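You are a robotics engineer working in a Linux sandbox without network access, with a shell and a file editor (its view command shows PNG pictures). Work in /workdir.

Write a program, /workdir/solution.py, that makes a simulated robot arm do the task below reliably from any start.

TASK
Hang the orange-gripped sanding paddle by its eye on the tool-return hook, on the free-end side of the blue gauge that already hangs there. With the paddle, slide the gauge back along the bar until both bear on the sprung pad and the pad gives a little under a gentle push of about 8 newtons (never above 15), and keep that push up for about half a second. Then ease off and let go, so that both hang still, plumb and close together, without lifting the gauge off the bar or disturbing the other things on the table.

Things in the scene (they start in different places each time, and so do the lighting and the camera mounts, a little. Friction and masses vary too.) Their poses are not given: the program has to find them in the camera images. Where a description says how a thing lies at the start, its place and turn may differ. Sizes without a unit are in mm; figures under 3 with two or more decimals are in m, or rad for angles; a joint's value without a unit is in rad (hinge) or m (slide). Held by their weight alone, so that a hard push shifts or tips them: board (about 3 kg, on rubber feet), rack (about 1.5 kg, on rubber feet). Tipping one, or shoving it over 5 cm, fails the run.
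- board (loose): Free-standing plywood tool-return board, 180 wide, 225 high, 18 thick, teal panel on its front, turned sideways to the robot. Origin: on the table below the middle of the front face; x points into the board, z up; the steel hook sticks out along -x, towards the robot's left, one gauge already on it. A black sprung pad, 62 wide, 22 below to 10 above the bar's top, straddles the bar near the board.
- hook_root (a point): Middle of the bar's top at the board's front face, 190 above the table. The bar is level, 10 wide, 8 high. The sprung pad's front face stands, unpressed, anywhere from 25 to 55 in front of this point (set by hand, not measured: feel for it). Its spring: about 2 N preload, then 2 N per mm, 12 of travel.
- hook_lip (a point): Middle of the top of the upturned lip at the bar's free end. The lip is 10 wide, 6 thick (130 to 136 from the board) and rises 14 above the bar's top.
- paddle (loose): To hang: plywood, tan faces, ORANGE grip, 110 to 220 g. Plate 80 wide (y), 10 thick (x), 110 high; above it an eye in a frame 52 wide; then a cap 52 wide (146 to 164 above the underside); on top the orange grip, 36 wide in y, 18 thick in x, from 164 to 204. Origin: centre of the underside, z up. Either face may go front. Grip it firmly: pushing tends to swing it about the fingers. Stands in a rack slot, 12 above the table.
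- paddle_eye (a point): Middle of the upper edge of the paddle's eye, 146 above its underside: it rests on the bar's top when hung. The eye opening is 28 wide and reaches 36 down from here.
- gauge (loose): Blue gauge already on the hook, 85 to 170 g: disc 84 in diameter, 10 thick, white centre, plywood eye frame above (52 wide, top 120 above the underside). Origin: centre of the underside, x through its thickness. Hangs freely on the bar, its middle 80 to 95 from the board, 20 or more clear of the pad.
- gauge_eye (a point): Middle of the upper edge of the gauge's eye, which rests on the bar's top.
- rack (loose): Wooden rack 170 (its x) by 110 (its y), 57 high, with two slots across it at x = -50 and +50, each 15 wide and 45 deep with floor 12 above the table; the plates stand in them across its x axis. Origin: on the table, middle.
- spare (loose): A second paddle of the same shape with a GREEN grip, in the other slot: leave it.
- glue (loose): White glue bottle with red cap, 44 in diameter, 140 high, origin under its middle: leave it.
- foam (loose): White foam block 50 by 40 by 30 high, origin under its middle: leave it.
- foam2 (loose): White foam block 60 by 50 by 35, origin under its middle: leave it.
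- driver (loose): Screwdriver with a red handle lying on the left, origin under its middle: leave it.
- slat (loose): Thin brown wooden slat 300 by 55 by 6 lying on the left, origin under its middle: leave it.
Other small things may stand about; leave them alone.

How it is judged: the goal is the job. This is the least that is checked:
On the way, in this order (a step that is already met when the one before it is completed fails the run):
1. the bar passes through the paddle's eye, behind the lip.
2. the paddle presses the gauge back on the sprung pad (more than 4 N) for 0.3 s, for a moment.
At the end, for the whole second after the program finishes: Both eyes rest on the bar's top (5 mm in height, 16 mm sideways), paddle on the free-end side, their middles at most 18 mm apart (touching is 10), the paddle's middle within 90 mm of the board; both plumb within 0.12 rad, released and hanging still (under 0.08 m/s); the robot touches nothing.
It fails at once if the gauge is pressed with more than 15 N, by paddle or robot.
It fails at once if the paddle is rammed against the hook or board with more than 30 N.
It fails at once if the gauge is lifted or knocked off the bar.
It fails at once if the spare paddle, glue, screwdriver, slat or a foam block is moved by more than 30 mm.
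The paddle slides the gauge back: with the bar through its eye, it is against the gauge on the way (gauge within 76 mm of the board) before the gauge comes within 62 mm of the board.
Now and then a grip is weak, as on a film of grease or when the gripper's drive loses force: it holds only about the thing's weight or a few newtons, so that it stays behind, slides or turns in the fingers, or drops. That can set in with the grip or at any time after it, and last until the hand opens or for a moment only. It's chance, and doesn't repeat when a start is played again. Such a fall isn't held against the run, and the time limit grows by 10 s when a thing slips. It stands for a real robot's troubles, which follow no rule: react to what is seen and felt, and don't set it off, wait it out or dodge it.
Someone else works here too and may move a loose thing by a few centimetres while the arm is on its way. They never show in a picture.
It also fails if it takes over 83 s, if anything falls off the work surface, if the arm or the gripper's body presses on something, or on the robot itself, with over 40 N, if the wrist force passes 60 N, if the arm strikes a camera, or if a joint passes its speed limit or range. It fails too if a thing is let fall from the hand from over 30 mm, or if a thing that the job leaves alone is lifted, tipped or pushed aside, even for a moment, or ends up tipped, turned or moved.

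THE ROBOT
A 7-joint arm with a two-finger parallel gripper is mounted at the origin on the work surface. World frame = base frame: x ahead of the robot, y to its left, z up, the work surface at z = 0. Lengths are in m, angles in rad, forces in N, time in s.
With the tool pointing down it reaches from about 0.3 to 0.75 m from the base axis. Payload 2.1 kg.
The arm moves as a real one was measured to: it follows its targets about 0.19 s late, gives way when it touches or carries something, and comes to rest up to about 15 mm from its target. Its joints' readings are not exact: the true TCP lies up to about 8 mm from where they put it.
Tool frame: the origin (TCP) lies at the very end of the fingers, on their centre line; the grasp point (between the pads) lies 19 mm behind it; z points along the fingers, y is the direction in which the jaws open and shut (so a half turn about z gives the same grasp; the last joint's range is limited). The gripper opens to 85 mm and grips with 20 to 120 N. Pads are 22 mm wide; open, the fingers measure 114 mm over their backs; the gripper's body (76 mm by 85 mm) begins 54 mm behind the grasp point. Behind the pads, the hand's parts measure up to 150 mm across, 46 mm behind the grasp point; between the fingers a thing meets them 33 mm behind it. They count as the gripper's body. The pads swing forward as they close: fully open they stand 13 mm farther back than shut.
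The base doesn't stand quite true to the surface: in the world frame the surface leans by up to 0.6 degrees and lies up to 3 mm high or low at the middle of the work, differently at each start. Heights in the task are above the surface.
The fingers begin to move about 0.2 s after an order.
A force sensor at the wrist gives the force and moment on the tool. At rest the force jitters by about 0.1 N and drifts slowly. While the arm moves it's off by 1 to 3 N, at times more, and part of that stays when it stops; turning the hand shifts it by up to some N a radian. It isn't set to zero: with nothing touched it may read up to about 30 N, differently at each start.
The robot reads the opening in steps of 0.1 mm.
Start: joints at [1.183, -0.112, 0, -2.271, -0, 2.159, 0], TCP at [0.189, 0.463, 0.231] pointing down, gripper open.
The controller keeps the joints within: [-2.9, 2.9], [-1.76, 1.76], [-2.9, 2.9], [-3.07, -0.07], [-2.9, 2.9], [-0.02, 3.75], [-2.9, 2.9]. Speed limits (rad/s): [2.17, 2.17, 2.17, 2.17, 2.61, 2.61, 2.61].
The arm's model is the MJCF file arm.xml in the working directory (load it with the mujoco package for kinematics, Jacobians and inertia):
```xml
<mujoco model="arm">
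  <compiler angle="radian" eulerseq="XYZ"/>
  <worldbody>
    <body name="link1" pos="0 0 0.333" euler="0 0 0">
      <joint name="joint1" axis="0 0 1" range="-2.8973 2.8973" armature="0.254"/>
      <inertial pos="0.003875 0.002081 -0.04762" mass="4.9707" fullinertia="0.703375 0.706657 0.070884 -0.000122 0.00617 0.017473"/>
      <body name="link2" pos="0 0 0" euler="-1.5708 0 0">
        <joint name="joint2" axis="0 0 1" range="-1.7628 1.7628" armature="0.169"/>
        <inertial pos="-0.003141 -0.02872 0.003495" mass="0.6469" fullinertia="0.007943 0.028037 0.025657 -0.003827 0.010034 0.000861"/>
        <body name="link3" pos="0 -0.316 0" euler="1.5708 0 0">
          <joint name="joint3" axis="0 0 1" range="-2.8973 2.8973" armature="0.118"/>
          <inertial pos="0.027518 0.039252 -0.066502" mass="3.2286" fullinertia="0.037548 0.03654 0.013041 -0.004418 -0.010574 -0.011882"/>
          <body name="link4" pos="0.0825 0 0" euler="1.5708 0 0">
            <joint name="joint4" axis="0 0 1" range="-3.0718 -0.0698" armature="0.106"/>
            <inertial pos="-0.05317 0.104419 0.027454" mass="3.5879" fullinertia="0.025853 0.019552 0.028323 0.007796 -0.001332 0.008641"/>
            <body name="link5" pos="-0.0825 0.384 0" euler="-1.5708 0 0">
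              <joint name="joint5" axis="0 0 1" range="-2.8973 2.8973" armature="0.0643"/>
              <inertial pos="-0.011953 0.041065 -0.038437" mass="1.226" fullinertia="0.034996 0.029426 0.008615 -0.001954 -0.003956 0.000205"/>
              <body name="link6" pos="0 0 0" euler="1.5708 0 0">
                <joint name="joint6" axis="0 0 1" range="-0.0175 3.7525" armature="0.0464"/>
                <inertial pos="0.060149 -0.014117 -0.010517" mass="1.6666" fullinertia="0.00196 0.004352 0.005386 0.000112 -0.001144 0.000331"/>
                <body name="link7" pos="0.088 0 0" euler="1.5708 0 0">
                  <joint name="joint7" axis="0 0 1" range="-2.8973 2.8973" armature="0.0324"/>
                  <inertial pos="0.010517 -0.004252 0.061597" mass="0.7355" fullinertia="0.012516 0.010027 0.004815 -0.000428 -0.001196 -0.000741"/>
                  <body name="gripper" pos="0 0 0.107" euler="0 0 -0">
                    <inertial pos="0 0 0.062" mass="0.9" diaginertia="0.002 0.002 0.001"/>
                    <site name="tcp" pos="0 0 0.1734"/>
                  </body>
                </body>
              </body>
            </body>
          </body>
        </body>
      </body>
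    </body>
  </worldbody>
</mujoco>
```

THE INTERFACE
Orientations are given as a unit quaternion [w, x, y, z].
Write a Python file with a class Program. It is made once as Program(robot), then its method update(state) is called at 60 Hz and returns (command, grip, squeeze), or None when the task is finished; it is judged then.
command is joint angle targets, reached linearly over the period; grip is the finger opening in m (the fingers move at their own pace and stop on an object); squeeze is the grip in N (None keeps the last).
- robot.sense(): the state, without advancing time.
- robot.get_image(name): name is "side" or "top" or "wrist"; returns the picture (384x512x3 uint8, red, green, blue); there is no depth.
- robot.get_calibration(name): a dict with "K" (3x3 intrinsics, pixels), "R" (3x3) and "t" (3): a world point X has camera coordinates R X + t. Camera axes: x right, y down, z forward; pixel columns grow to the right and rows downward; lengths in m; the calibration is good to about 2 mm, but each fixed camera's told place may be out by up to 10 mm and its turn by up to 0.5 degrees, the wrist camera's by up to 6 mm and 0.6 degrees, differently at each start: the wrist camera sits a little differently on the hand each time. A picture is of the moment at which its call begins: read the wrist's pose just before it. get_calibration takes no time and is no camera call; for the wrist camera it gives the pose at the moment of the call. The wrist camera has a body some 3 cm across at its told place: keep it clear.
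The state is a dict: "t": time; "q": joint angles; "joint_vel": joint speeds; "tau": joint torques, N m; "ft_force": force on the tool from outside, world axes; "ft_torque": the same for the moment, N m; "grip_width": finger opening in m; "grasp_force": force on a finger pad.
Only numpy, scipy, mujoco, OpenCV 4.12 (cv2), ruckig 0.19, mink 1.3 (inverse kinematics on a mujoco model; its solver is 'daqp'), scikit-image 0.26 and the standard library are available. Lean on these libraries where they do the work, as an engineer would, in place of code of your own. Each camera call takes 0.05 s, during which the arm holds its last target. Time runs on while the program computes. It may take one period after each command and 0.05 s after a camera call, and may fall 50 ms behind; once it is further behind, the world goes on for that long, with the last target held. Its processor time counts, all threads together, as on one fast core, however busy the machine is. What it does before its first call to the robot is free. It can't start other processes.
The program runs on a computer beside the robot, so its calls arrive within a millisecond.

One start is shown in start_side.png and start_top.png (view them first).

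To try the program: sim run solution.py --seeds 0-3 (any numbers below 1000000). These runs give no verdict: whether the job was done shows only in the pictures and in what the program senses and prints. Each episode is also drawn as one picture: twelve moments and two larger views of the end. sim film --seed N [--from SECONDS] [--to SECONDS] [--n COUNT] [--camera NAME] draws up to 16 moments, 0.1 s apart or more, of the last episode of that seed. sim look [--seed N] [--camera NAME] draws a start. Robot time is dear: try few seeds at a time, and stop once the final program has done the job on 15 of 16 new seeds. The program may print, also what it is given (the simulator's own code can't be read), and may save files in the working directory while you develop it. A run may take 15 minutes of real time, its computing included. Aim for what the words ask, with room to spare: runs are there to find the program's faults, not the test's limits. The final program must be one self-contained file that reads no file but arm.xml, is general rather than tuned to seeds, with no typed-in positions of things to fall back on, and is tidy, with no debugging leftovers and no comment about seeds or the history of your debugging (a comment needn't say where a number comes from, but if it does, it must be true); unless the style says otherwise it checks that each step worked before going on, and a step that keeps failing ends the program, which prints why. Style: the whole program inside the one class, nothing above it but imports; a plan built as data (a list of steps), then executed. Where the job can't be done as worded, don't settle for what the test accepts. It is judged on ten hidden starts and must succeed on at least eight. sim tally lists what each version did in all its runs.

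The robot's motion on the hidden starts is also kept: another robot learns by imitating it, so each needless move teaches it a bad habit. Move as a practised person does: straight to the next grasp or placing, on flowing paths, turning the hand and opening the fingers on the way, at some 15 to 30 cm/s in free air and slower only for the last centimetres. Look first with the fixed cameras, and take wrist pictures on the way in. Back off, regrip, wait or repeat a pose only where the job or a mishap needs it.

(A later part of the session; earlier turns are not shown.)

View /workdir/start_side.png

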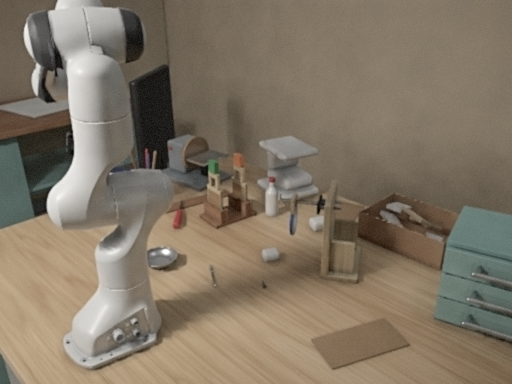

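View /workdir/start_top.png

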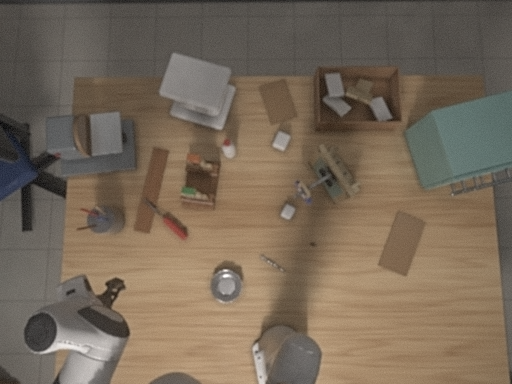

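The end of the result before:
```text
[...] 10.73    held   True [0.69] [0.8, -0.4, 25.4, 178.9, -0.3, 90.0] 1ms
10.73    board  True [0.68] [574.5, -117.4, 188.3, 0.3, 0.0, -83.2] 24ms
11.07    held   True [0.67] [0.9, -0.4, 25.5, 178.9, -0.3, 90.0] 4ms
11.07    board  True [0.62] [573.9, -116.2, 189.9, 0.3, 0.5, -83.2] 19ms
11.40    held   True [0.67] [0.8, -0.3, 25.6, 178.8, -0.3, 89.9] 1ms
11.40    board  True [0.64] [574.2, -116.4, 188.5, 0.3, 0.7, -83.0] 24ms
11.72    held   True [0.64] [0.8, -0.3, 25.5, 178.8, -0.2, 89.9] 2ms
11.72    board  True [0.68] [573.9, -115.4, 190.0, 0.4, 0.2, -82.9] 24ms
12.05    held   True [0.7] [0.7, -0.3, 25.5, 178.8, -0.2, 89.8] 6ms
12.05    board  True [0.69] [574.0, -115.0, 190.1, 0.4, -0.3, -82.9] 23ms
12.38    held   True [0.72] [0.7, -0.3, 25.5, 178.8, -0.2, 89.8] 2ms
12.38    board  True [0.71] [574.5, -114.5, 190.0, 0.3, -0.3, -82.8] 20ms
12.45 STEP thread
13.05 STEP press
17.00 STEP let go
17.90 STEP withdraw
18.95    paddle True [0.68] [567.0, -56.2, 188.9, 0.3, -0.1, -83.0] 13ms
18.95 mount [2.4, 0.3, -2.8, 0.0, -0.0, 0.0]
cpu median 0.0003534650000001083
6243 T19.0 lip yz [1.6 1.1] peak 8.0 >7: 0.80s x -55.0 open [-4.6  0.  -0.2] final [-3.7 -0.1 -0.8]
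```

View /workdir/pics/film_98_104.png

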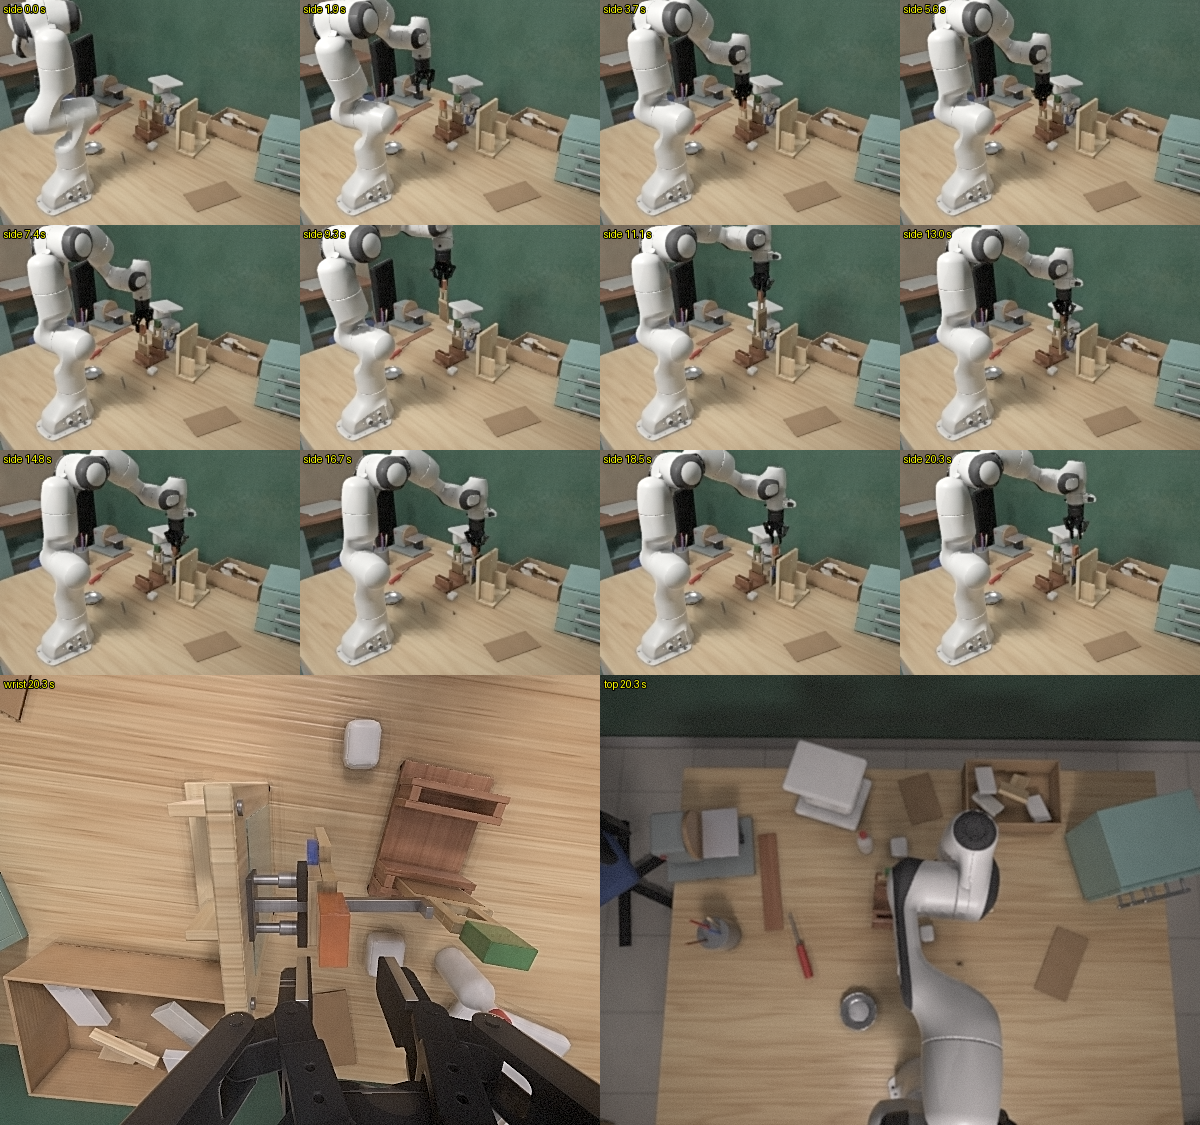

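```bash
cd /workdir && cat dev/seq.py; python - <<'E'
import pickle,numpy as np,cv2
np.set_printoptions(precision=1,suppress=True,linewidth=170)
log,pics,txt=pickle.load(open('data/r/6243.pkl','rb'))
for l in log[::5]:
    if 3.2<l['t']<8.6 or 10.4<l['t']<13.3: print('%.2f'%l['t'],l['stage'],'z%.1f'%(l['tool'][2,3]*1e3),l['F'],'w%.1f'%(l['grip_width']*1e3),'g%.0f'%l['grasp_force'],l['eye']*1e3)
im=[p['rgb'] for p in pics if p['stage']=='lift']
cv2.imwrite('pics/z.png',np.hstack(im)[...,::-1])
ims=[cv2.imread(f'pics/film_96_{s}.png')[675:,:600] for s in (100,101,102,103,105,106,107,227)]
cv2.imwrite('pics/z2.png',cv2.resize(np.vstack([np.hstack(ims[:4]),np.hstack(ims[4:])]),None,fx=.8,fy=.8))
E
```

View /workdir/pics/z.png

View /workdir/pics/z2.png

```text
import sys,pickle,cv2,numpy as np; sys.path[:0]=['.','dev']
from solution import Program; from t5 import pic,draw
S=Program(None); L=[]
for a in sys.argv[1:]:
    f,stage,n=a.split(':'); log,pics,txt=pickle.load(open(f'data/r/{f}.pkl','rb'))
    for p in [p for p in pics if p['stage']==stage][:int(n)]:
        S.held=p['before']['held'] if p['before']['held'] is not None else S.grasp; F=[x for x in p['fits'] if x[0]!='other']; q=pic(p)
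        if F: q.rgb=draw(S,q,S.board_shape if F[-1][0]=='board' else S.paddle_shape,F[-1][1])
        L.append(cv2.putText(q.rgb.astype('u1'),'%s %.2f %s'%(f,p['t'],F and round(F[-1][2],2)),(5,20),0,.6,(0,0,255),2))
while len(L)%4: L.append(L[0]*0)
cv2.imwrite('pics/z.png',np.vstack([np.hstack(L[i:i+4]) for i in range(0,len(L),4)])[...,::-1])
3.24 grip z184.0 [-0.  -0.1  0.5] w36.8 g0 [-195.7  -56.7  -32. ]
3.33 grip z184.0 [-0.1  0.2  0.1] w24.3 g0 [-196.8  -56.8  -32. ]
3.41 lift z184.3 [0.1 0.2 1.3] w16.6 g107 [-196.9  -56.7  -31.1]
3.49 lift z184.2 [ 0.3 -0.1 -0. ] w16.6 g108 [-197.2  -56.8  -31.3]
3.58 lift z184.3 [ 0.7 -0.2 -1.2] w16.6 g107 [-197.1  -56.8  -31.1]
3.66 lift z185.7 [ 0.8 -0.2 -2.9] w17.8 g13 [-197.1  -57.2  -29.7]
3.74 lift z190.7 [ 0.8  0.2 -2.2] w17.8 g8 [-197.   -58.2  -24.8]
3.83 lift z195.5 [ 0.5  0.4 -0.9] w17.8 g7 [-197.   -57.9  -19.9]
3.96 lift z198.9 [0.1 0.  0.2] w17.8 g6 [-197.5  -58.   -31.3]
4.04 lift z200.0 [-0.2 -0.1 -0.5] w17.8 g9 [-197.5  -58.   -30.2]
4.12 lift z200.1 [ 0.  -0.2  0.2] w17.8 g9 [-197.8  -58.1  -30.1]
4.21 lift z200.1 [-0.3 -0.3  0.5] w23.8 g0 [-198.1  -58.   -30. ]
4.29 lift z200.1 [-0.1 -0.1  0.6] w36.0 g0 [-198.5  -58.1  -30.1]
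4.38 lift z200.1 [ 0.1 -0.1  0.6] w48.4 g0 [-198.5  -58.1  -30.1]
4.51 reach z200.1 [ 0.2 -0.2  0.5] w55.0 g0 [-198.5  -58.1  -30.1]
4.59 reach z200.1 [ 0.2 -0.2  0.6] w55.0 g0 [-198.5  -58.1  -30.1]
4.67 reach z199.7 [0.2 0.1 0.7] w55.0 g0 [-198.5  -58.2  -30.5]
4.81 grip z194.7 [-0.2  0.1  1.3] w55.0 g0 [-198.5  -58.2  -35.5]
4.89 grip z189.6 [-0.3 -0.2  0.7] w55.0 g0 [-198.5  -58.1  -40.6]
4.97 grip z185.5 [-0.1  0.1  0.1] w55.0 g0 [-198.1  -58.6  -44.7]
5.06 grip z183.5 [ 0.3 -0.2 -0.2] w46.7 g0 [-197.5  -59.   -46.6]
5.14 grip z183.2 [ 0.2 -0.3  0.2] w34.3 g0 [-196.6  -59.1  -47. ]
5.22 grip z183.2 [0.3 0.  0.4] w21.8 g0 [-195.9  -58.9  -47. ]
5.31 lift z183.5 [ 0.  -0.2  0.5] w16.8 g107 [-196.9  -57.3  -30.8]
5.39 lift z183.5 [-0.2 -0.2  0.2] w16.8 g107 [-197.   -57.3  -30.8]
5.47 lift z183.8 [ 0.1 -0.  -0.7] w16.8 g107 [-197.   -57.2  -30.5]
5.56 lift z186.2 [ 0.1  0.2 -2.5] w17.8 g11 [-197.   -58.   -28.1]
5.64 lift z193.2 [-0.   0.  -1.5] w18.0 g4 [-197.   -58.4  -21.1]
5.72 lift z199.6 [-0.9 -0.5  0.4] w16.6 g49 [-197.1  -57.9  -14.7]
5.86 lift z202.8 [-0.  -0.   0.1] w15.4 g111 [-197.9  -57.8  -28.6]
5.94 lift z203.0 [-0.2 -0.2 -0.1] w15.4 g111 [-198.   -58.   -28.4]
6.03 lift z203.0 [-0.3 -0.2 -0.5] w15.4 g111 [-197.9  -58.   -28.4]
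6.11 lift z203.0 [-0.1 -0.1 -0.4] w15.4 g111 [-197.9  -58.   -28.4]
6.19 lift z202.8 [-0.2 -0.2 -0.3] w15.4 g111 [-197.9  -58.2  -28.6]
6.28 lift z202.5 [-0.3 -0.1 -0.3] w15.4 g111 [-197.9  -58.4  -29. ]
6.36 lift z201.7 [-0.  -0.3 -0.2] w15.4 g111 [-197.9  -58.4  -29.7]
6.44 lift z201.4 [ 0.1 -0.3 -0.1] w15.4 g111 [-197.9  -58.4  -30. ]
6.53 lift z201.4 [-0.3 -0.3  0.2] w17.0 g49 [-197.9  -58.4  -30. ]
6.61 lift z201.6 [-0.4 -0.3  1.7] w28.8 g0 [-197.9  -58.3  -29.8]
6.69 lift z201.9 [-0.4 -0.3  1.5] w41.2 g0 [-197.9  -58.2  -29.5]
6.83 reach z202.4 [-0.4 -0.   1.4] w54.9 g0 [-197.9  -58.   -29. ]
6.91 reach z202.5 [-0.6 -0.3  1.5] w55.0 g0 [-197.9  -58.   -28.9]
6.99 reach z202.5 [-0.6 -0.2  1.4] w55.0 g0 [-198.   -58.   -28.9]
7.08 reach z202.0 [-1.  -0.5  1.9] w55.0 g0 [-198.4  -58.4  -29.4]
7.21 grip z196.0 [-0.6 -0.2  1.7] w55.0 g0 [-199.3  -58.9  -35.4]
7.29 grip z190.4 [-0.7 -0.1  0.9] w55.0 g0 [-199.5  -59.4  -41. ]
7.38 grip z185.9 [-0.7 -0.3  0.1] w55.0 g0 [-199.6  -60.4  -45.5]
7.46 grip z183.8 [-0.8 -0.4  0.6] w49.1 g0 [-199.6  -60.8  -47.6]
7.54 grip z183.5 [-0.5 -0.4  1. ] w36.8 g0 [-199.5  -60.8  -47.9]
7.62 grip z183.5 [-0.4 -0.4  1.1] w24.3 g0 [-199.6  -60.6  -47.9]
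7.71 lift z183.9 [ 0.5 -0.4  0.7] w16.8 g107 [-198.3  -59.9  -31. ]
7.79 lift z183.8 [ 0.1 -0.2 -0.7] w16.8 g107 [-198.3  -60.1  -31.1]
7.88 lift z184.1 [ 0.1  0.  -1.3] w16.8 g107 [-198.3  -60.   -30.8]
7.96 lift z186.1 [ 0.6  0.  -2.1] w16.6 g107 [-198.3  -60.3  -28.8]
8.09 lift z197.6 [ 0.6  0.  -1.6] w16.6 g107 [-198.9  -60.1  -17.9]
8.18 lift z207.8 [-0.1 -0.3 -0.5] w16.6 g107 [-199.   -59.9   -7.7]
8.26 lift z218.1 [-0.1 -0.2 -0.4] w16.6 g107 [-199.1  -59.9    2.6]
8.34 lift z228.3 [-0.9  0.2 -1.4] w16.6 g107 [-199.2  -60.1   12.8]
8.43 lift z238.6 [-0.7 -0.  -2. ] w16.6 g107 [-199.2  -60.5   23.2]
8.51 carry z250.7 [-0.  -0.7 -2.3] w16.6 g107 [-199.3  -61.1   35.3]
8.59 carry z265.5 [-0.1 -0.1 -1. ] w16.6 g107 [-199.2  -61.6   50. ]
10.43 carry z410.3 [ 0.6 -0.2 -0.7] w16.6 g107 [-145.3    0.4  196.3]
10.51 carry z409.1 [ 0.3 -0.2 -0.4] w16.6 g107 [-145.3    0.2  195.1]
10.59 carry z404.6 [ 0.4  0.4 -0.1] w16.6 g107 [-145.2    0.2  190.6]
10.68 carry z396.4 [ 0.6  0.1 -0.9] w16.6 g107 [-144.8    0.6  182.4]
10.81 carry z381.9 [ 0.  -0.8 -1.1] w16.6 g107 [-144.4    0.9  168. ]
10.89 carry z373.4 [-0.4 -0.2 -1.7] w16.6 g107 [-144.5    0.8  159.6]
10.97 carry z365.6 [ 0.7 -0.3 -0.9] w16.6 g107 [-144.5    0.9  151.7]
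11.11 carry z354.1 [-0.5 -0.1 -0.8] w16.6 g107 [-144.2    1.   137.5]
11.19 carry z347.3 [ 0.2 -0.2 -1.6] w16.6 g107 [-144.2    0.7  130.7]
11.28 carry z341.3 [ 0.4 -0.3 -1. ] w16.6 g107 [-144.2    0.3  124.7]
11.41 carry z331.5 [-0.2  0.1 -1. ] w16.6 g107 [-147.4    0.1  115.6]
11.49 carry z324.4 [-0.1  0.6 -1.2] w16.6 g107 [-147.9   -0.4  108.5]
11.57 carry z317.0 [-0.4  0.4 -1.1] w16.6 g107 [-147.3   -0.8  101.1]
11.66 carry z309.1 [-0.4  0.1 -0.3] w16.6 g107 [-146.5   -1.    93.2]
11.79 carry z296.4 [-0.4  0.1 -0.7] w16.6 g107 [-143.9   -0.4   80.5]
11.88 carry z290.0 [-0.8  0.   1.5] w16.6 g108 [-143.8    0.4   74.1]
11.96 carry z283.5 [-0.2  0.2 -0.8] w16.6 g107 [-143.8    0.5   67.6]
12.09 carry z270.1 [-1.5 -0.1 -1. ] w16.6 g108 [-143.9   -0.6   55.2]
12.18 carry z261.4 [-0.5 -0.3 -1.8] w16.6 g108 [-145.4   -0.8   46.6]
12.26 carry z252.9 [-0.1  0.2 -1.6] w16.6 g108 [-146.7   -0.5   38.1]
12.39 carry z241.5 [ 0.1  0.  -1.5] w16.6 g108 [-146.9   -0.4   26.8]
12.47 thread z236.9 [ 0.1 -0.2  0.2] w16.6 g108 [-147.    -0.3   22.2]
12.56 thread z234.8 [ 0.3 -0.2  0.1] w16.6 g108 [-146.8   -0.2   20.2]
12.64 thread z234.2 [0.3 0.1 0.2] w16.6 g108 [-146.4   -0.3   19.5]
12.72 thread z234.2 [0.2 0.6 0.1] w16.6 g108 [-145.5   -0.3   19.5]
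12.81 thread z234.0 [0.  1.3 0.4] w16.6 g108 [-142.    -0.7   19.3]
12.89 thread z233.7 [-0.   0.6  0. ] w16.6 g108 [-135.8   -1.2   19. ]
12.97 thread z233.7 [ 0.4 -0.   0.1] w16.6 g108 [-128.7   -1.6   19. ]
13.06 press z234.1 [ 0.5 -1.2 -0. ] w16.6 g108 [-122.4   -1.1   19.3]
13.14 press z234.6 [ 0.3 -1.   0.3] w16.6 g108 [-118.    -0.2   19.7]
13.22 press z234.6 [ 0.2 -0.8  0.5] w16.6 g108 [-115.8    0.4   19.7]
```

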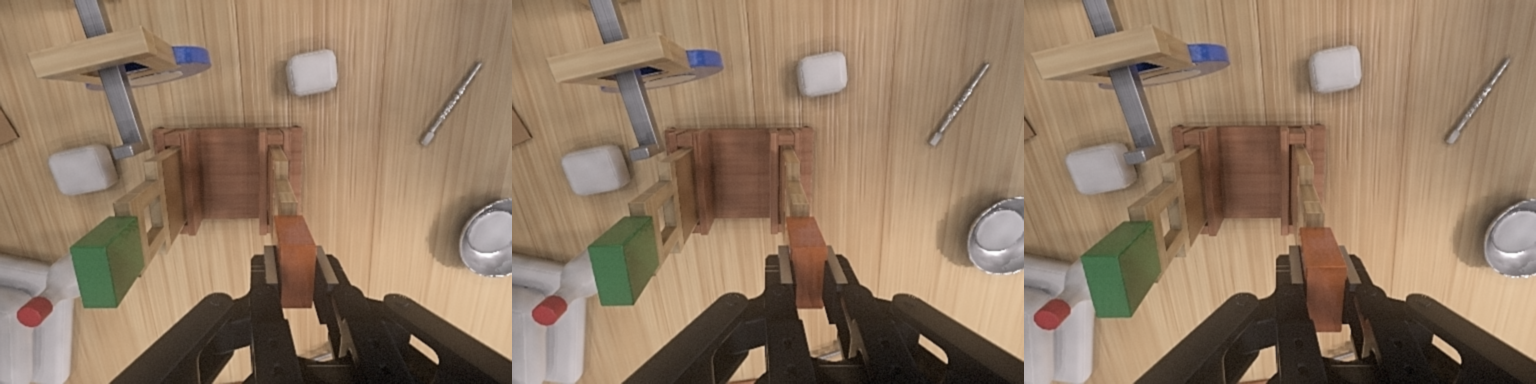

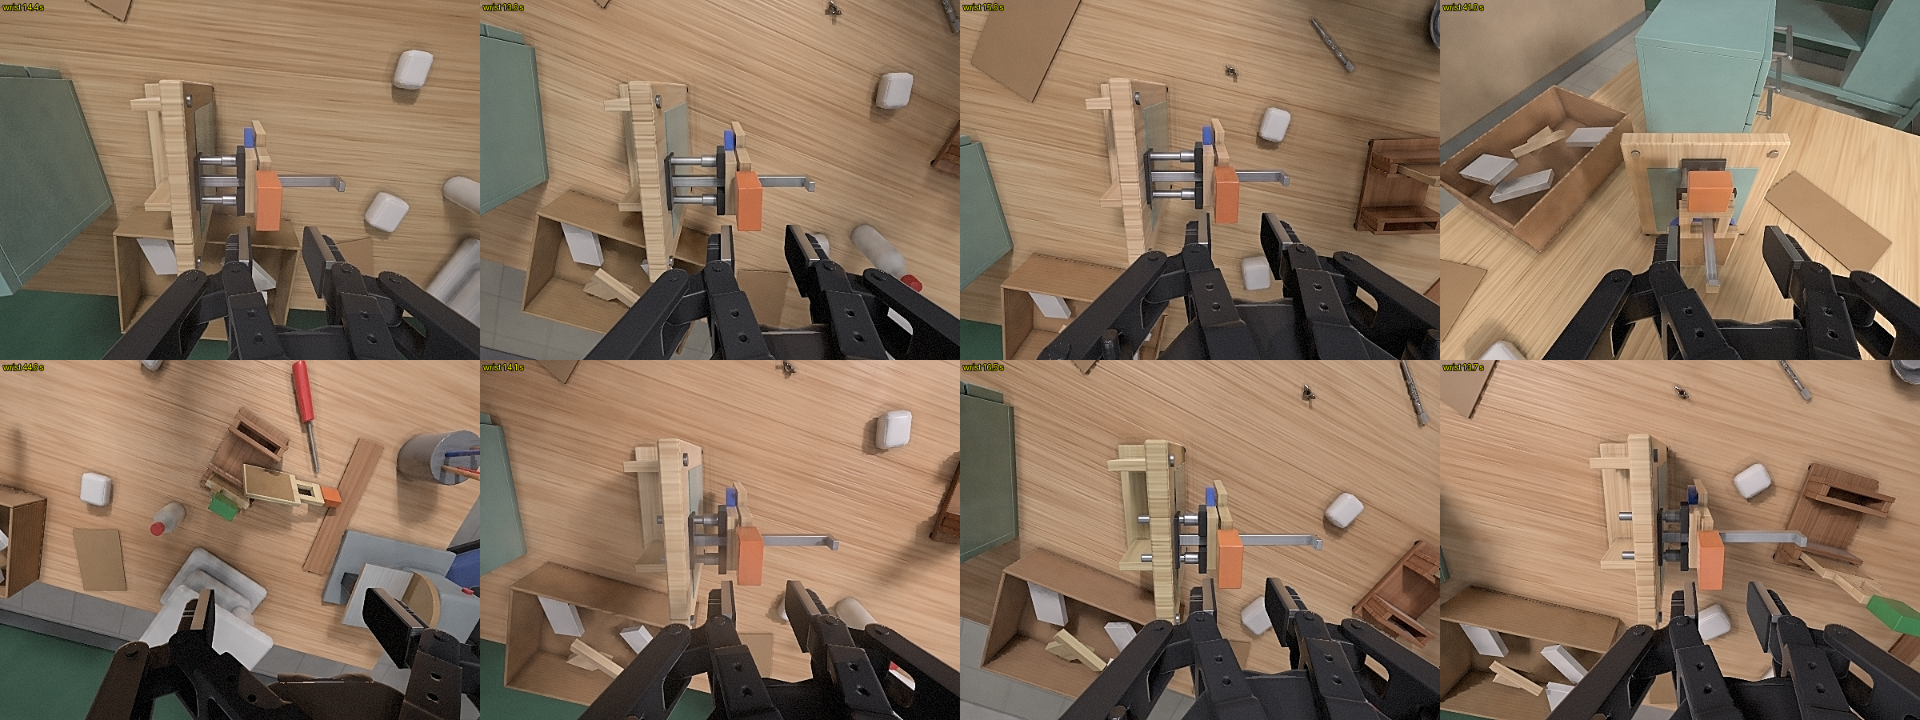

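```bash
cd /workdir && md5sum solution.py && sim run solution.py --seeds 300-303; sim tally | tail -2
```

```text
bd0eeb2ce97ac63c7ef6d50c04c79e22  solution.py
seed 300: ran (14.34 s, 0.14 s of it while the program computed)
  peaks (forces smoothed over 0.04 s; joint_speed as a share of its limit): {'wrist_N': 8.2, 'joint_speed': 0.42}
  printed:
    Done after 13.0 s.
seed 301: ran (14.35 s, 0.15 s of it while the program computed)
  peaks (forces smoothed over 0.04 s; joint_speed as a share of its limit): {'wrist_N': 9.12, 'joint_speed': 0.57}
  printed:
    Done after 13.0 s.
seed 302: ran (13.33 s, 0.13 s of it while the program computed)
  peaks (forces smoothed over 0.04 s; joint_speed as a share of its limit): {'wrist_N': 7.85, 'joint_speed': 0.47}
  printed:
    Done after 12.0 s.
seed 303: ran (14.13 s, 0.13 s of it while the program computed)
  peaks (forces smoothed over 0.04 s; joint_speed as a share of its limit): {'wrist_N': 8.37, 'joint_speed': 0.46}
  printed:
    Done after 12.8 s.
seed 300 drawn, picture: /workdir/pics/film_102_300.png
seed 301 drawn, picture: /workdir/pics/film_102_301.png
seed 302 drawn, picture: /workdir/pics/film_102_302.png
seed 303 drawn, picture: /workdir/pics/film_102_303.png
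4 run
version 9, dev/run.py: 1 runs, on seeds 104; peak wrist force 8 N, highest fall 0 mm, largest shift of a thing to be left alone 2 mm
version 10, solution.py as it stands: 4 runs, on seeds 300-303; peak wrist force 9 N, highest fall 0 mm, largest shift of a thing to be left alone 0 mm
```

View /workdir/pics/film_102_301.png

```bash
cd /workdir && sim run solution.py --seeds 304-309 | grep -v drawn; sim tally | tail -1
```

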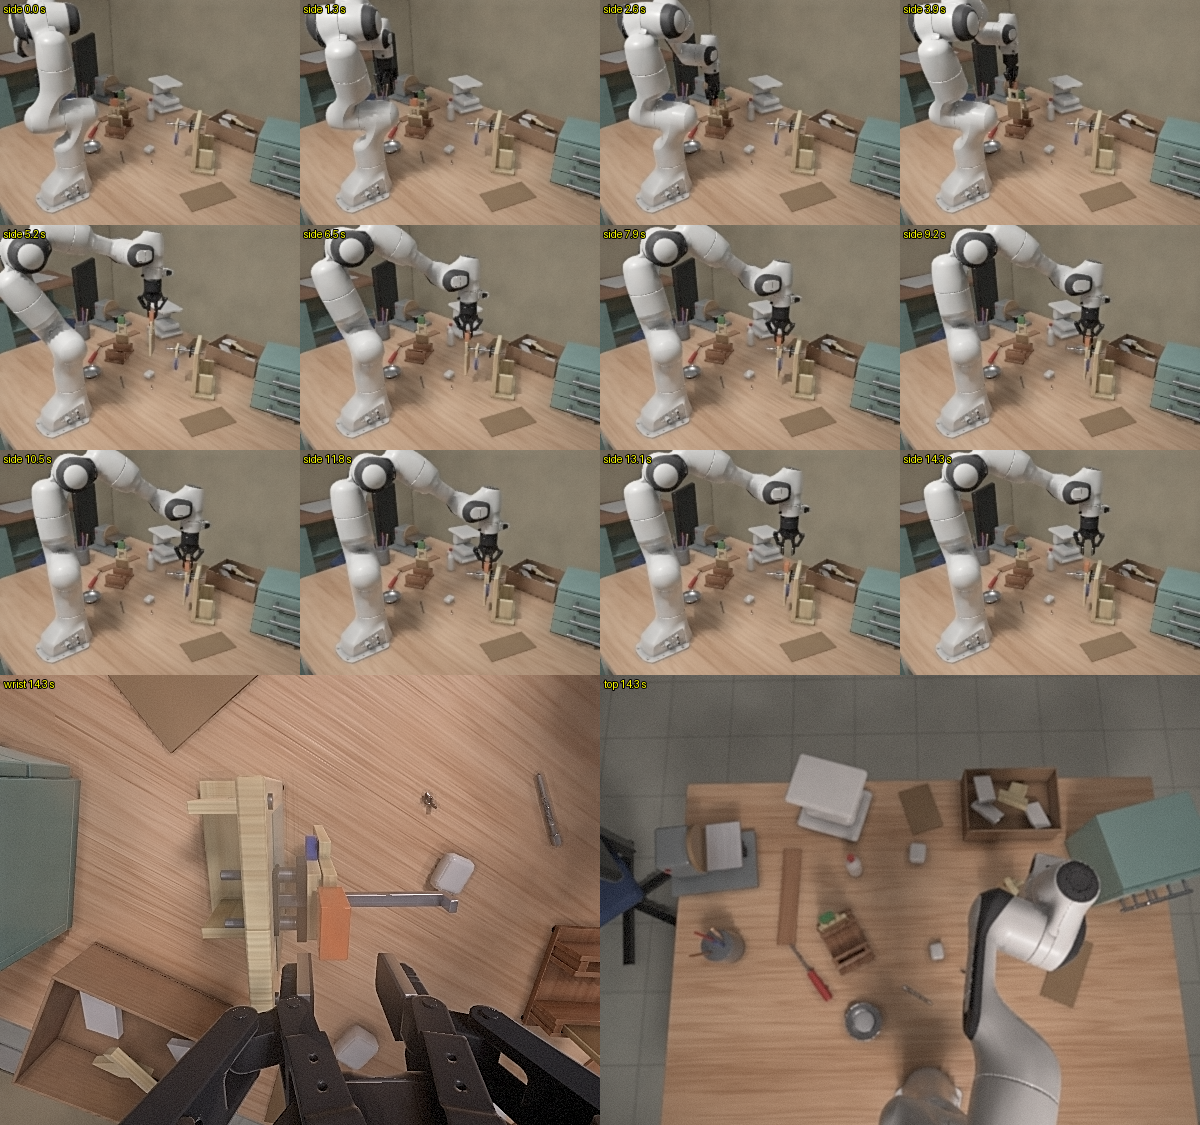

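```text
seed 304: ran (13.67 s, 0.12 s of it while the program computed)
  peaks (forces smoothed over 0.04 s; joint_speed as a share of its limit): {'wrist_N': 8.03, 'joint_speed': 0.4}
  printed:
    Done after 12.3 s.
seed 305: ran (14.39 s, 0.12 s of it while the program computed)
  peaks (forces smoothed over 0.04 s; joint_speed as a share of its limit): {'wrist_N': 8.17, 'joint_speed': 0.33}
  printed:
    Done after 13.1 s.
seed 306: ran (15.13 s, 0.18 s of it while the program computed)
  peaks (forces smoothed over 0.04 s; joint_speed as a share of its limit): {'wrist_N': 8.51, 'joint_speed': 0.36}
  printed:
    Done after 13.8 s.
seed 307: ran (14.57 s, 0.18 s of it while the program computed)
  peaks (forces smoothed over 0.04 s; joint_speed as a share of its limit): {'wrist_N': 8.15, 'joint_speed': 0.34}
  printed:
    Done after 13.2 s.
seed 308: ran (14.09 s, 0.24 s of it while the program computed)
  peaks (forces smoothed over 0.04 s; joint_speed as a share of its limit): {'wrist_N': 8.37, 'joint_speed': 0.46}
  printed:
    Done after 12.8 s.
seed 309: ran (14.03 s, 0.13 s of it while the program computed)
  peaks (forces smoothed over 0.04 s; joint_speed as a share of its limit): {'wrist_N': 8.13, 'joint_speed': 0.43}
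  printed:
    Done after 12.7 s.
6 run
version 10, solution.py as it stands: 10 runs, on seeds 300-309; peak wrist force 9 N, highest fall 0 mm, largest shift of a thing to be left alone 0 mm
```

```bash
cd /workdir && sim run solution.py --seeds 310-315 | grep -v drawn; sim tally | tail -1; python - <<'E'
import cv2,glob,numpy as np
F=[glob.glob(f'pics/film_*_{s}.png')[0] for s in range(300,316)]
ims=[cv2.putText(cv2.resize(cv2.imread(f)[755:1015,180:500],None,fx=1.5,fy=1.5,interpolation=cv2.INTER_CUBIC),f[-7:-4],(5,25),0,.9,(0,0,255),2) for f in F]
cv2.imwrite('pics/z2.png',np.vstack([np.hstack(ims[i:i+4]) for i in range(0,16,4)]))
E
```

View /workdir/pics/z2.png

```text
seed 310: ran (13.47 s, 0.09 s of it while the program computed)
  peaks (forces smoothed over 0.04 s; joint_speed as a share of its limit): {'wrist_N': 7.34, 'joint_speed': 0.58}
  printed:
    Done after 12.2 s.
seed 311: ran (14.54 s, 0.14 s of it while the program computed)
  peaks (forces smoothed over 0.04 s; joint_speed as a share of its limit): {'wrist_N': 7.66, 'joint_speed': 0.31}
  printed:
    Done after 13.2 s.
seed 312: ran (14.07 s, 0.14 s of it while the program computed)
  peaks (forces smoothed over 0.04 s; joint_speed as a share of its limit): {'wrist_N': 8.3, 'joint_speed': 0.48}
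  printed:
    Done after 12.7 s.
seed 313: ran (15.07 s, 0.08 s of it while the program computed)
  peaks (forces smoothed over 0.04 s; joint_speed as a share of its limit): {'wrist_N': 5.08, 'joint_speed': 0.36}
  printed:
    4.8 s, lift: the grip is weak or the paddle slipped
    7.8 s, lift: the grip is weak or the paddle slipped
    10.8 s, lift: the grip is weak or the paddle slipped
    13.5 s, lift: the grip is weak or the paddle slipped
    Giving up: 'lift' keeps failing.
seed 314: ran (13.62 s, 0.24 s of it while the program computed)
  peaks (forces smoothed over 0.04 s; joint_speed as a share of its limit): {'wrist_N': 8.21, 'joint_speed': 0.53}
  printed:
    Done after 12.3 s.
seed 315: ran (16.75 s, 0.23 s of it while the program computed)
  peaks (forces smoothed over 0.04 s; joint_speed as a share of its limit): {'wrist_N': 8.06, 'joint_speed': 0.42}
  printed:
    5.1 s, lift: the grip is weak or the paddle slipped
    Done after 15.3 s.
6 run
version 10, solution.py as it stands: 16 runs, on seeds 300-315; peak wrist force 9 N, highest fall 8 mm, largest shift of a thing to be left alone 0 mm
```

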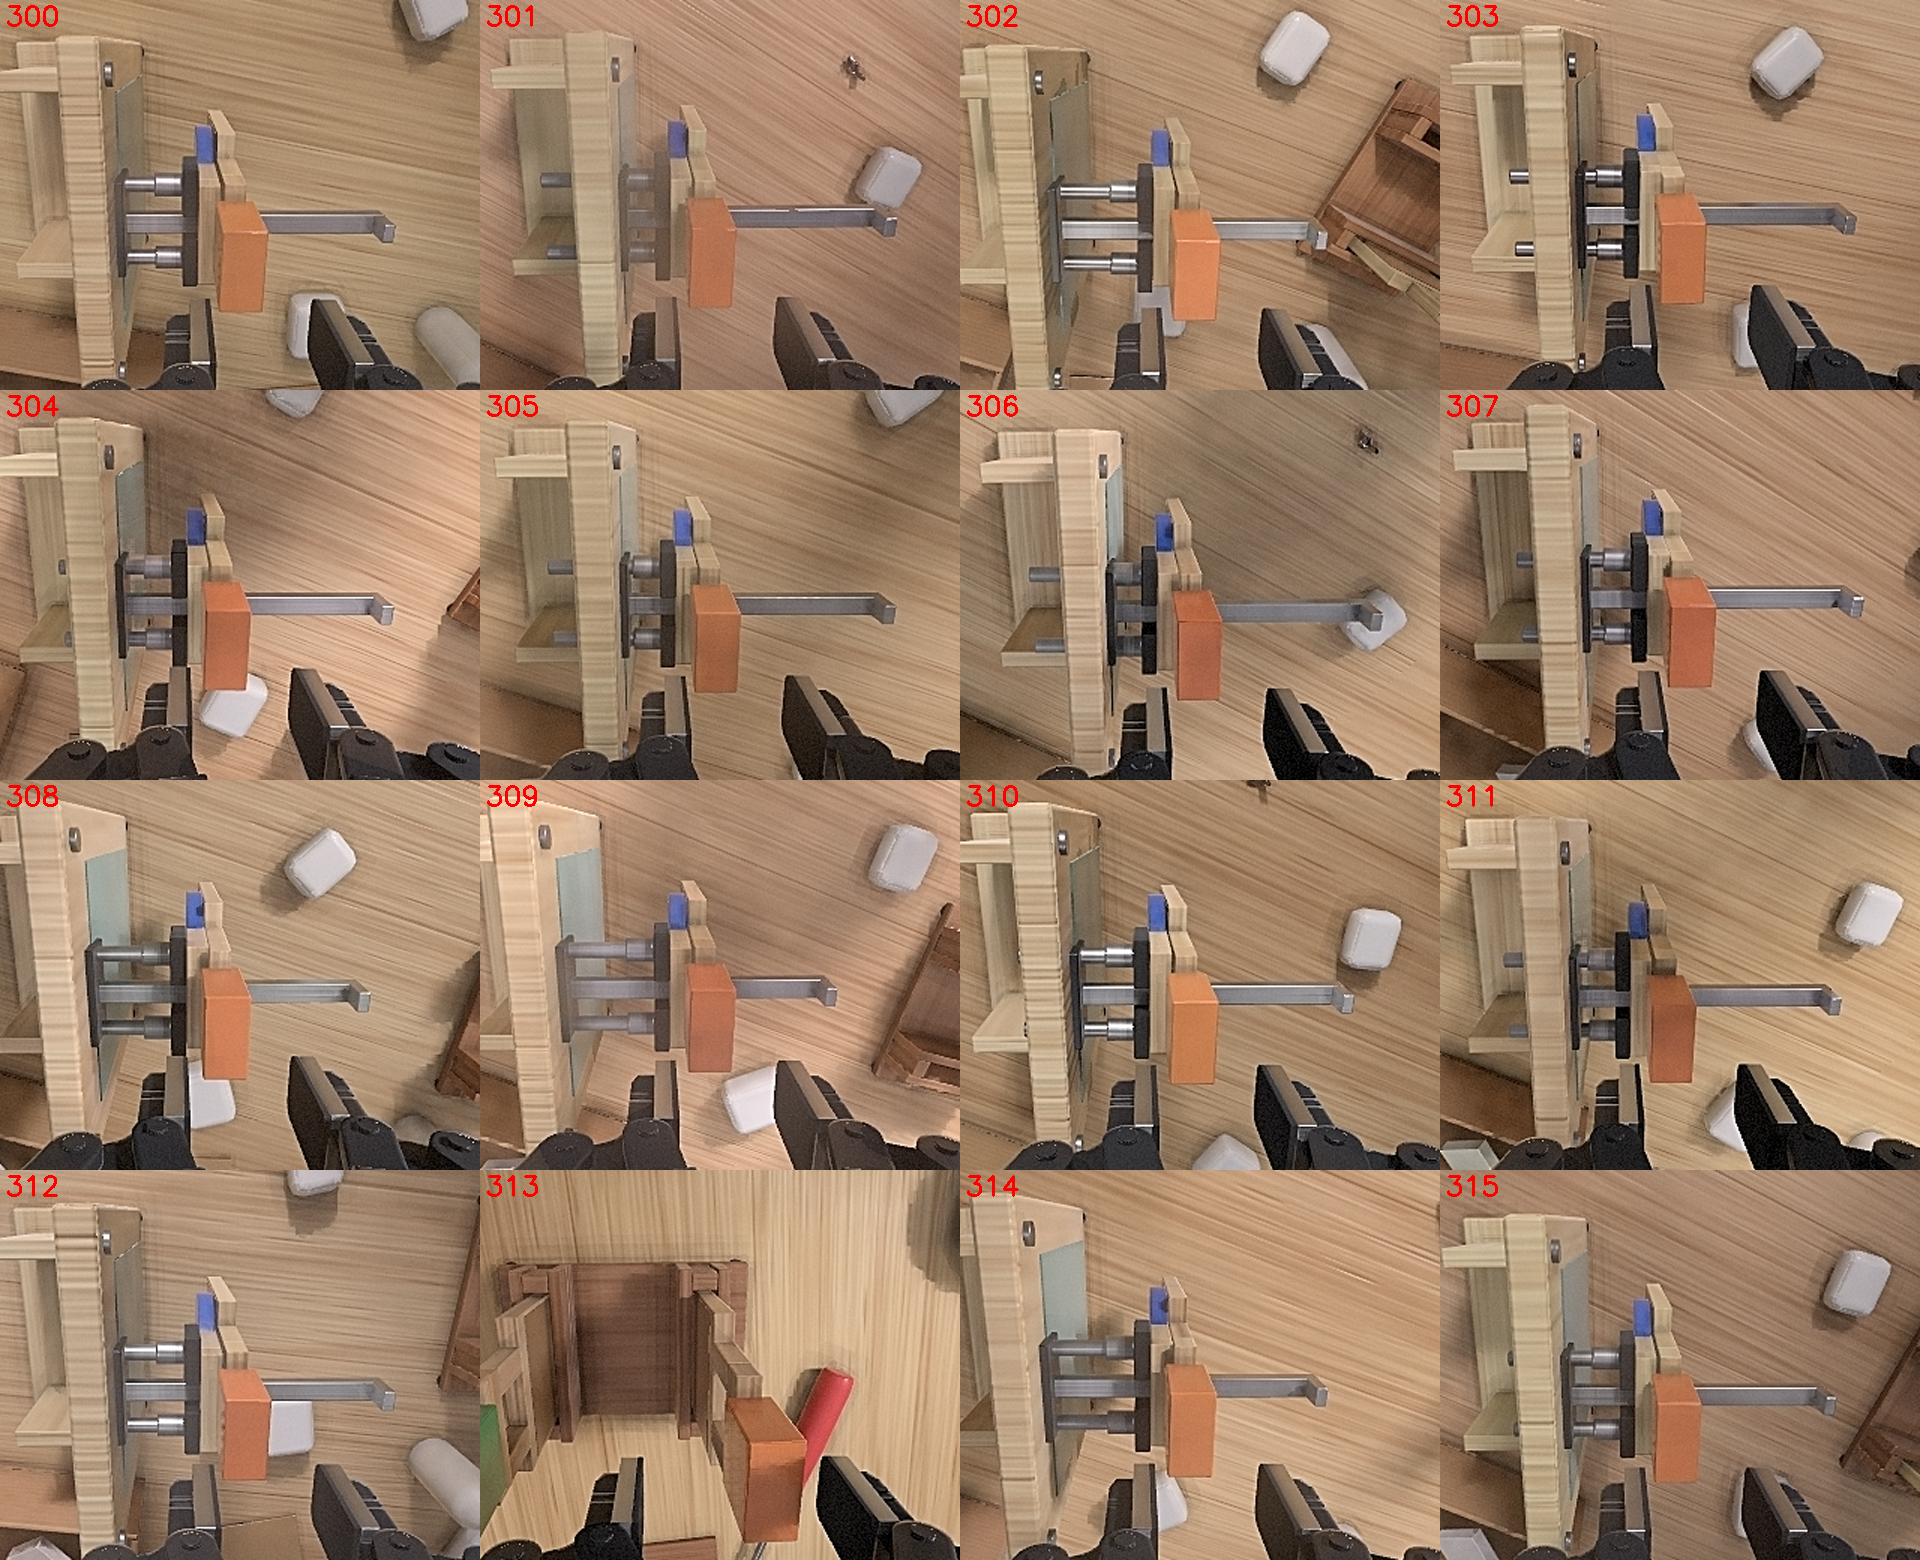

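```bash
cd /workdir && sim film --seed 313 --from 2.6 --to 7.6 --n 16 --camera wrist; sim film --seed 315 --from 2.6 --to 7.6 --n 16 --camera wrist
```

```text
picture: /workdir/pics/part_0_313.png
picture: /workdir/pics/part_1_315.png
```

View /workdir/pics/part_0_313.png

View /workdir/pics/part_1_315.png

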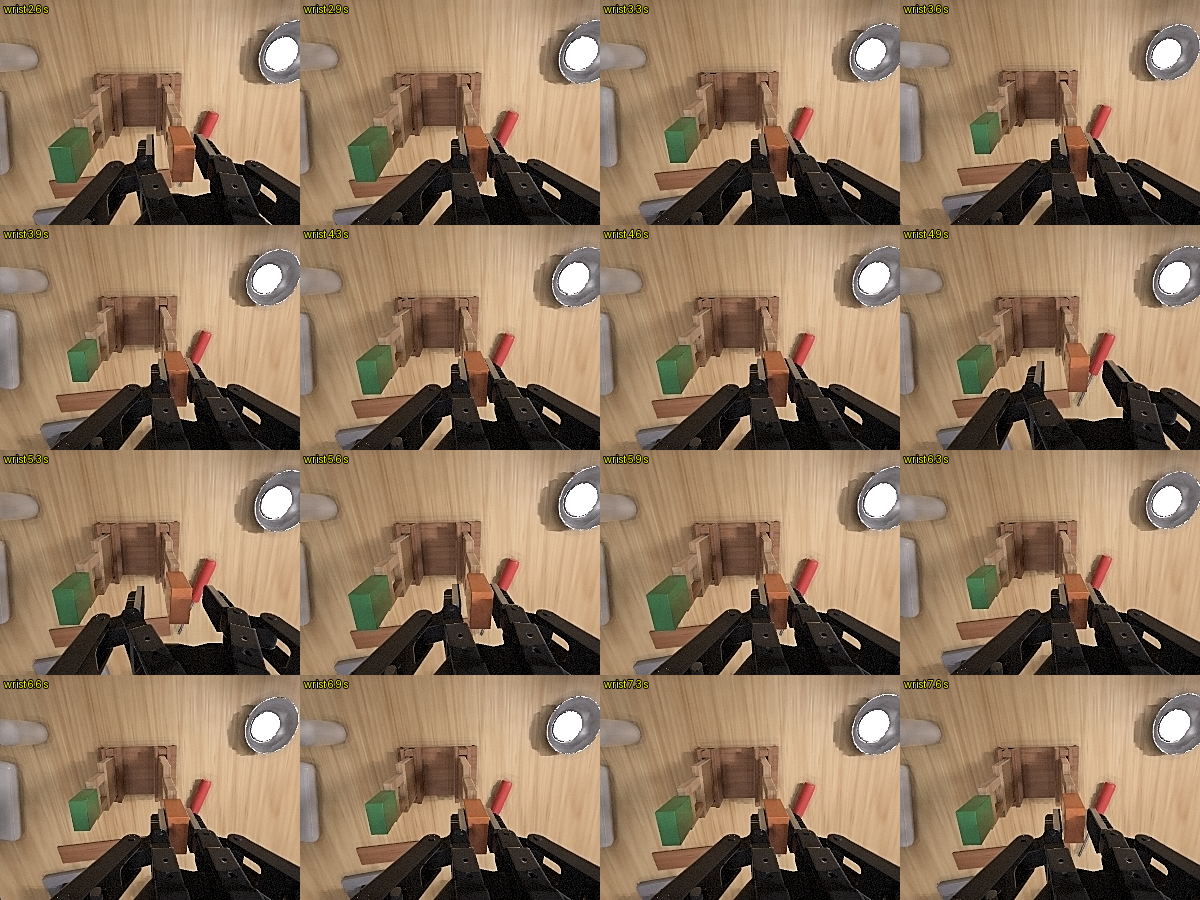

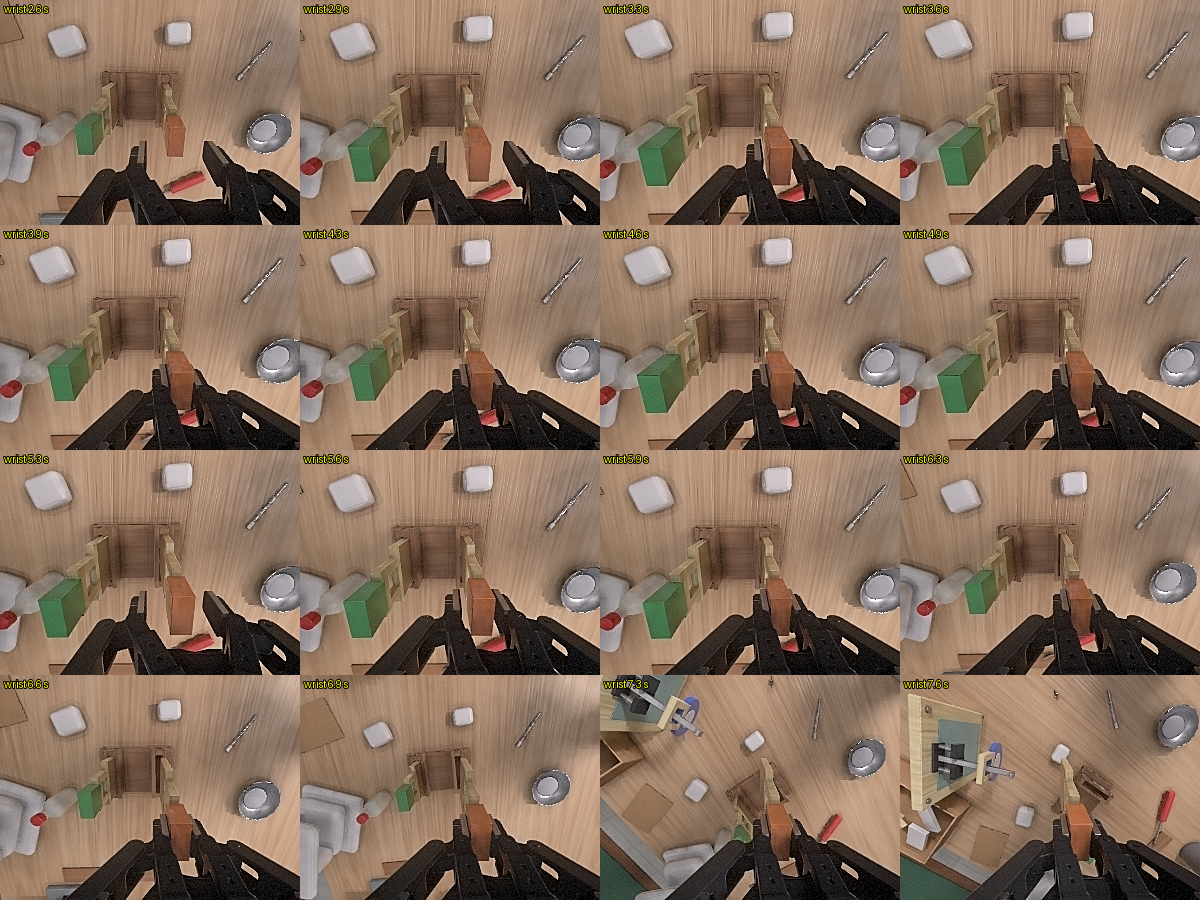

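```bash
cd /workdir && md5sum solution.py && sim tally
```

```text
bd0eeb2ce97ac63c7ef6d50c04c79e22  solution.py
version 1, dev/snap.py: 8 runs, on seeds 0-7; peak wrist force 0 N, highest fall 0 mm, largest shift of a thing to be left alone 0 mm
version 2, dev/explore.py: 4 runs, on seeds 0-3; peak wrist force 6 N, highest fall 0 mm, largest shift of a thing to be left alone 5 mm
version 3, dev/run.py: 12 runs, on seeds 0-11; peak wrist force 31 N, highest fall 53 mm, largest shift of a thing to be left alone 0 mm
version 4, dev/drop.py: 20 runs, on seeds 2-11; peak wrist force 60 N, highest fall 138 mm, largest shift of a thing to be left alone 38 mm
version 5, dev/run.py: 8 runs, on seeds 100-107; peak wrist force 44 N, highest fall 2 mm, largest shift of a thing to be left alone 27 mm
version 6, dev/snap2.py: 32 runs, on seeds 200-231; peak wrist force 0 N, highest fall 0 mm, largest shift of a thing to be left alone 0 mm
version 7, dev/run.py: 5 runs, on seeds 102,104,227,229; peak wrist force 8 N, highest fall 0 mm, largest shift of a thing to be left alone 6 mm
version 8, dev/fault.py: 8 runs, on seeds 100-103,105-107,227; peak wrist force 9 N, highest fall 52 mm, largest shift of a thing to be left alone 52 mm
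version 9, dev/run.py: 1 runs, on seeds 104; peak wrist force 8 N, highest fall 0 mm, largest shift of a thing to be left alone 2 mm
version 10, solution.py as it stands: 16 runs, on seeds 300-315; peak wrist force 9 N, highest fall 8 mm, largest shift of a thing to be left alone 0 mm
```

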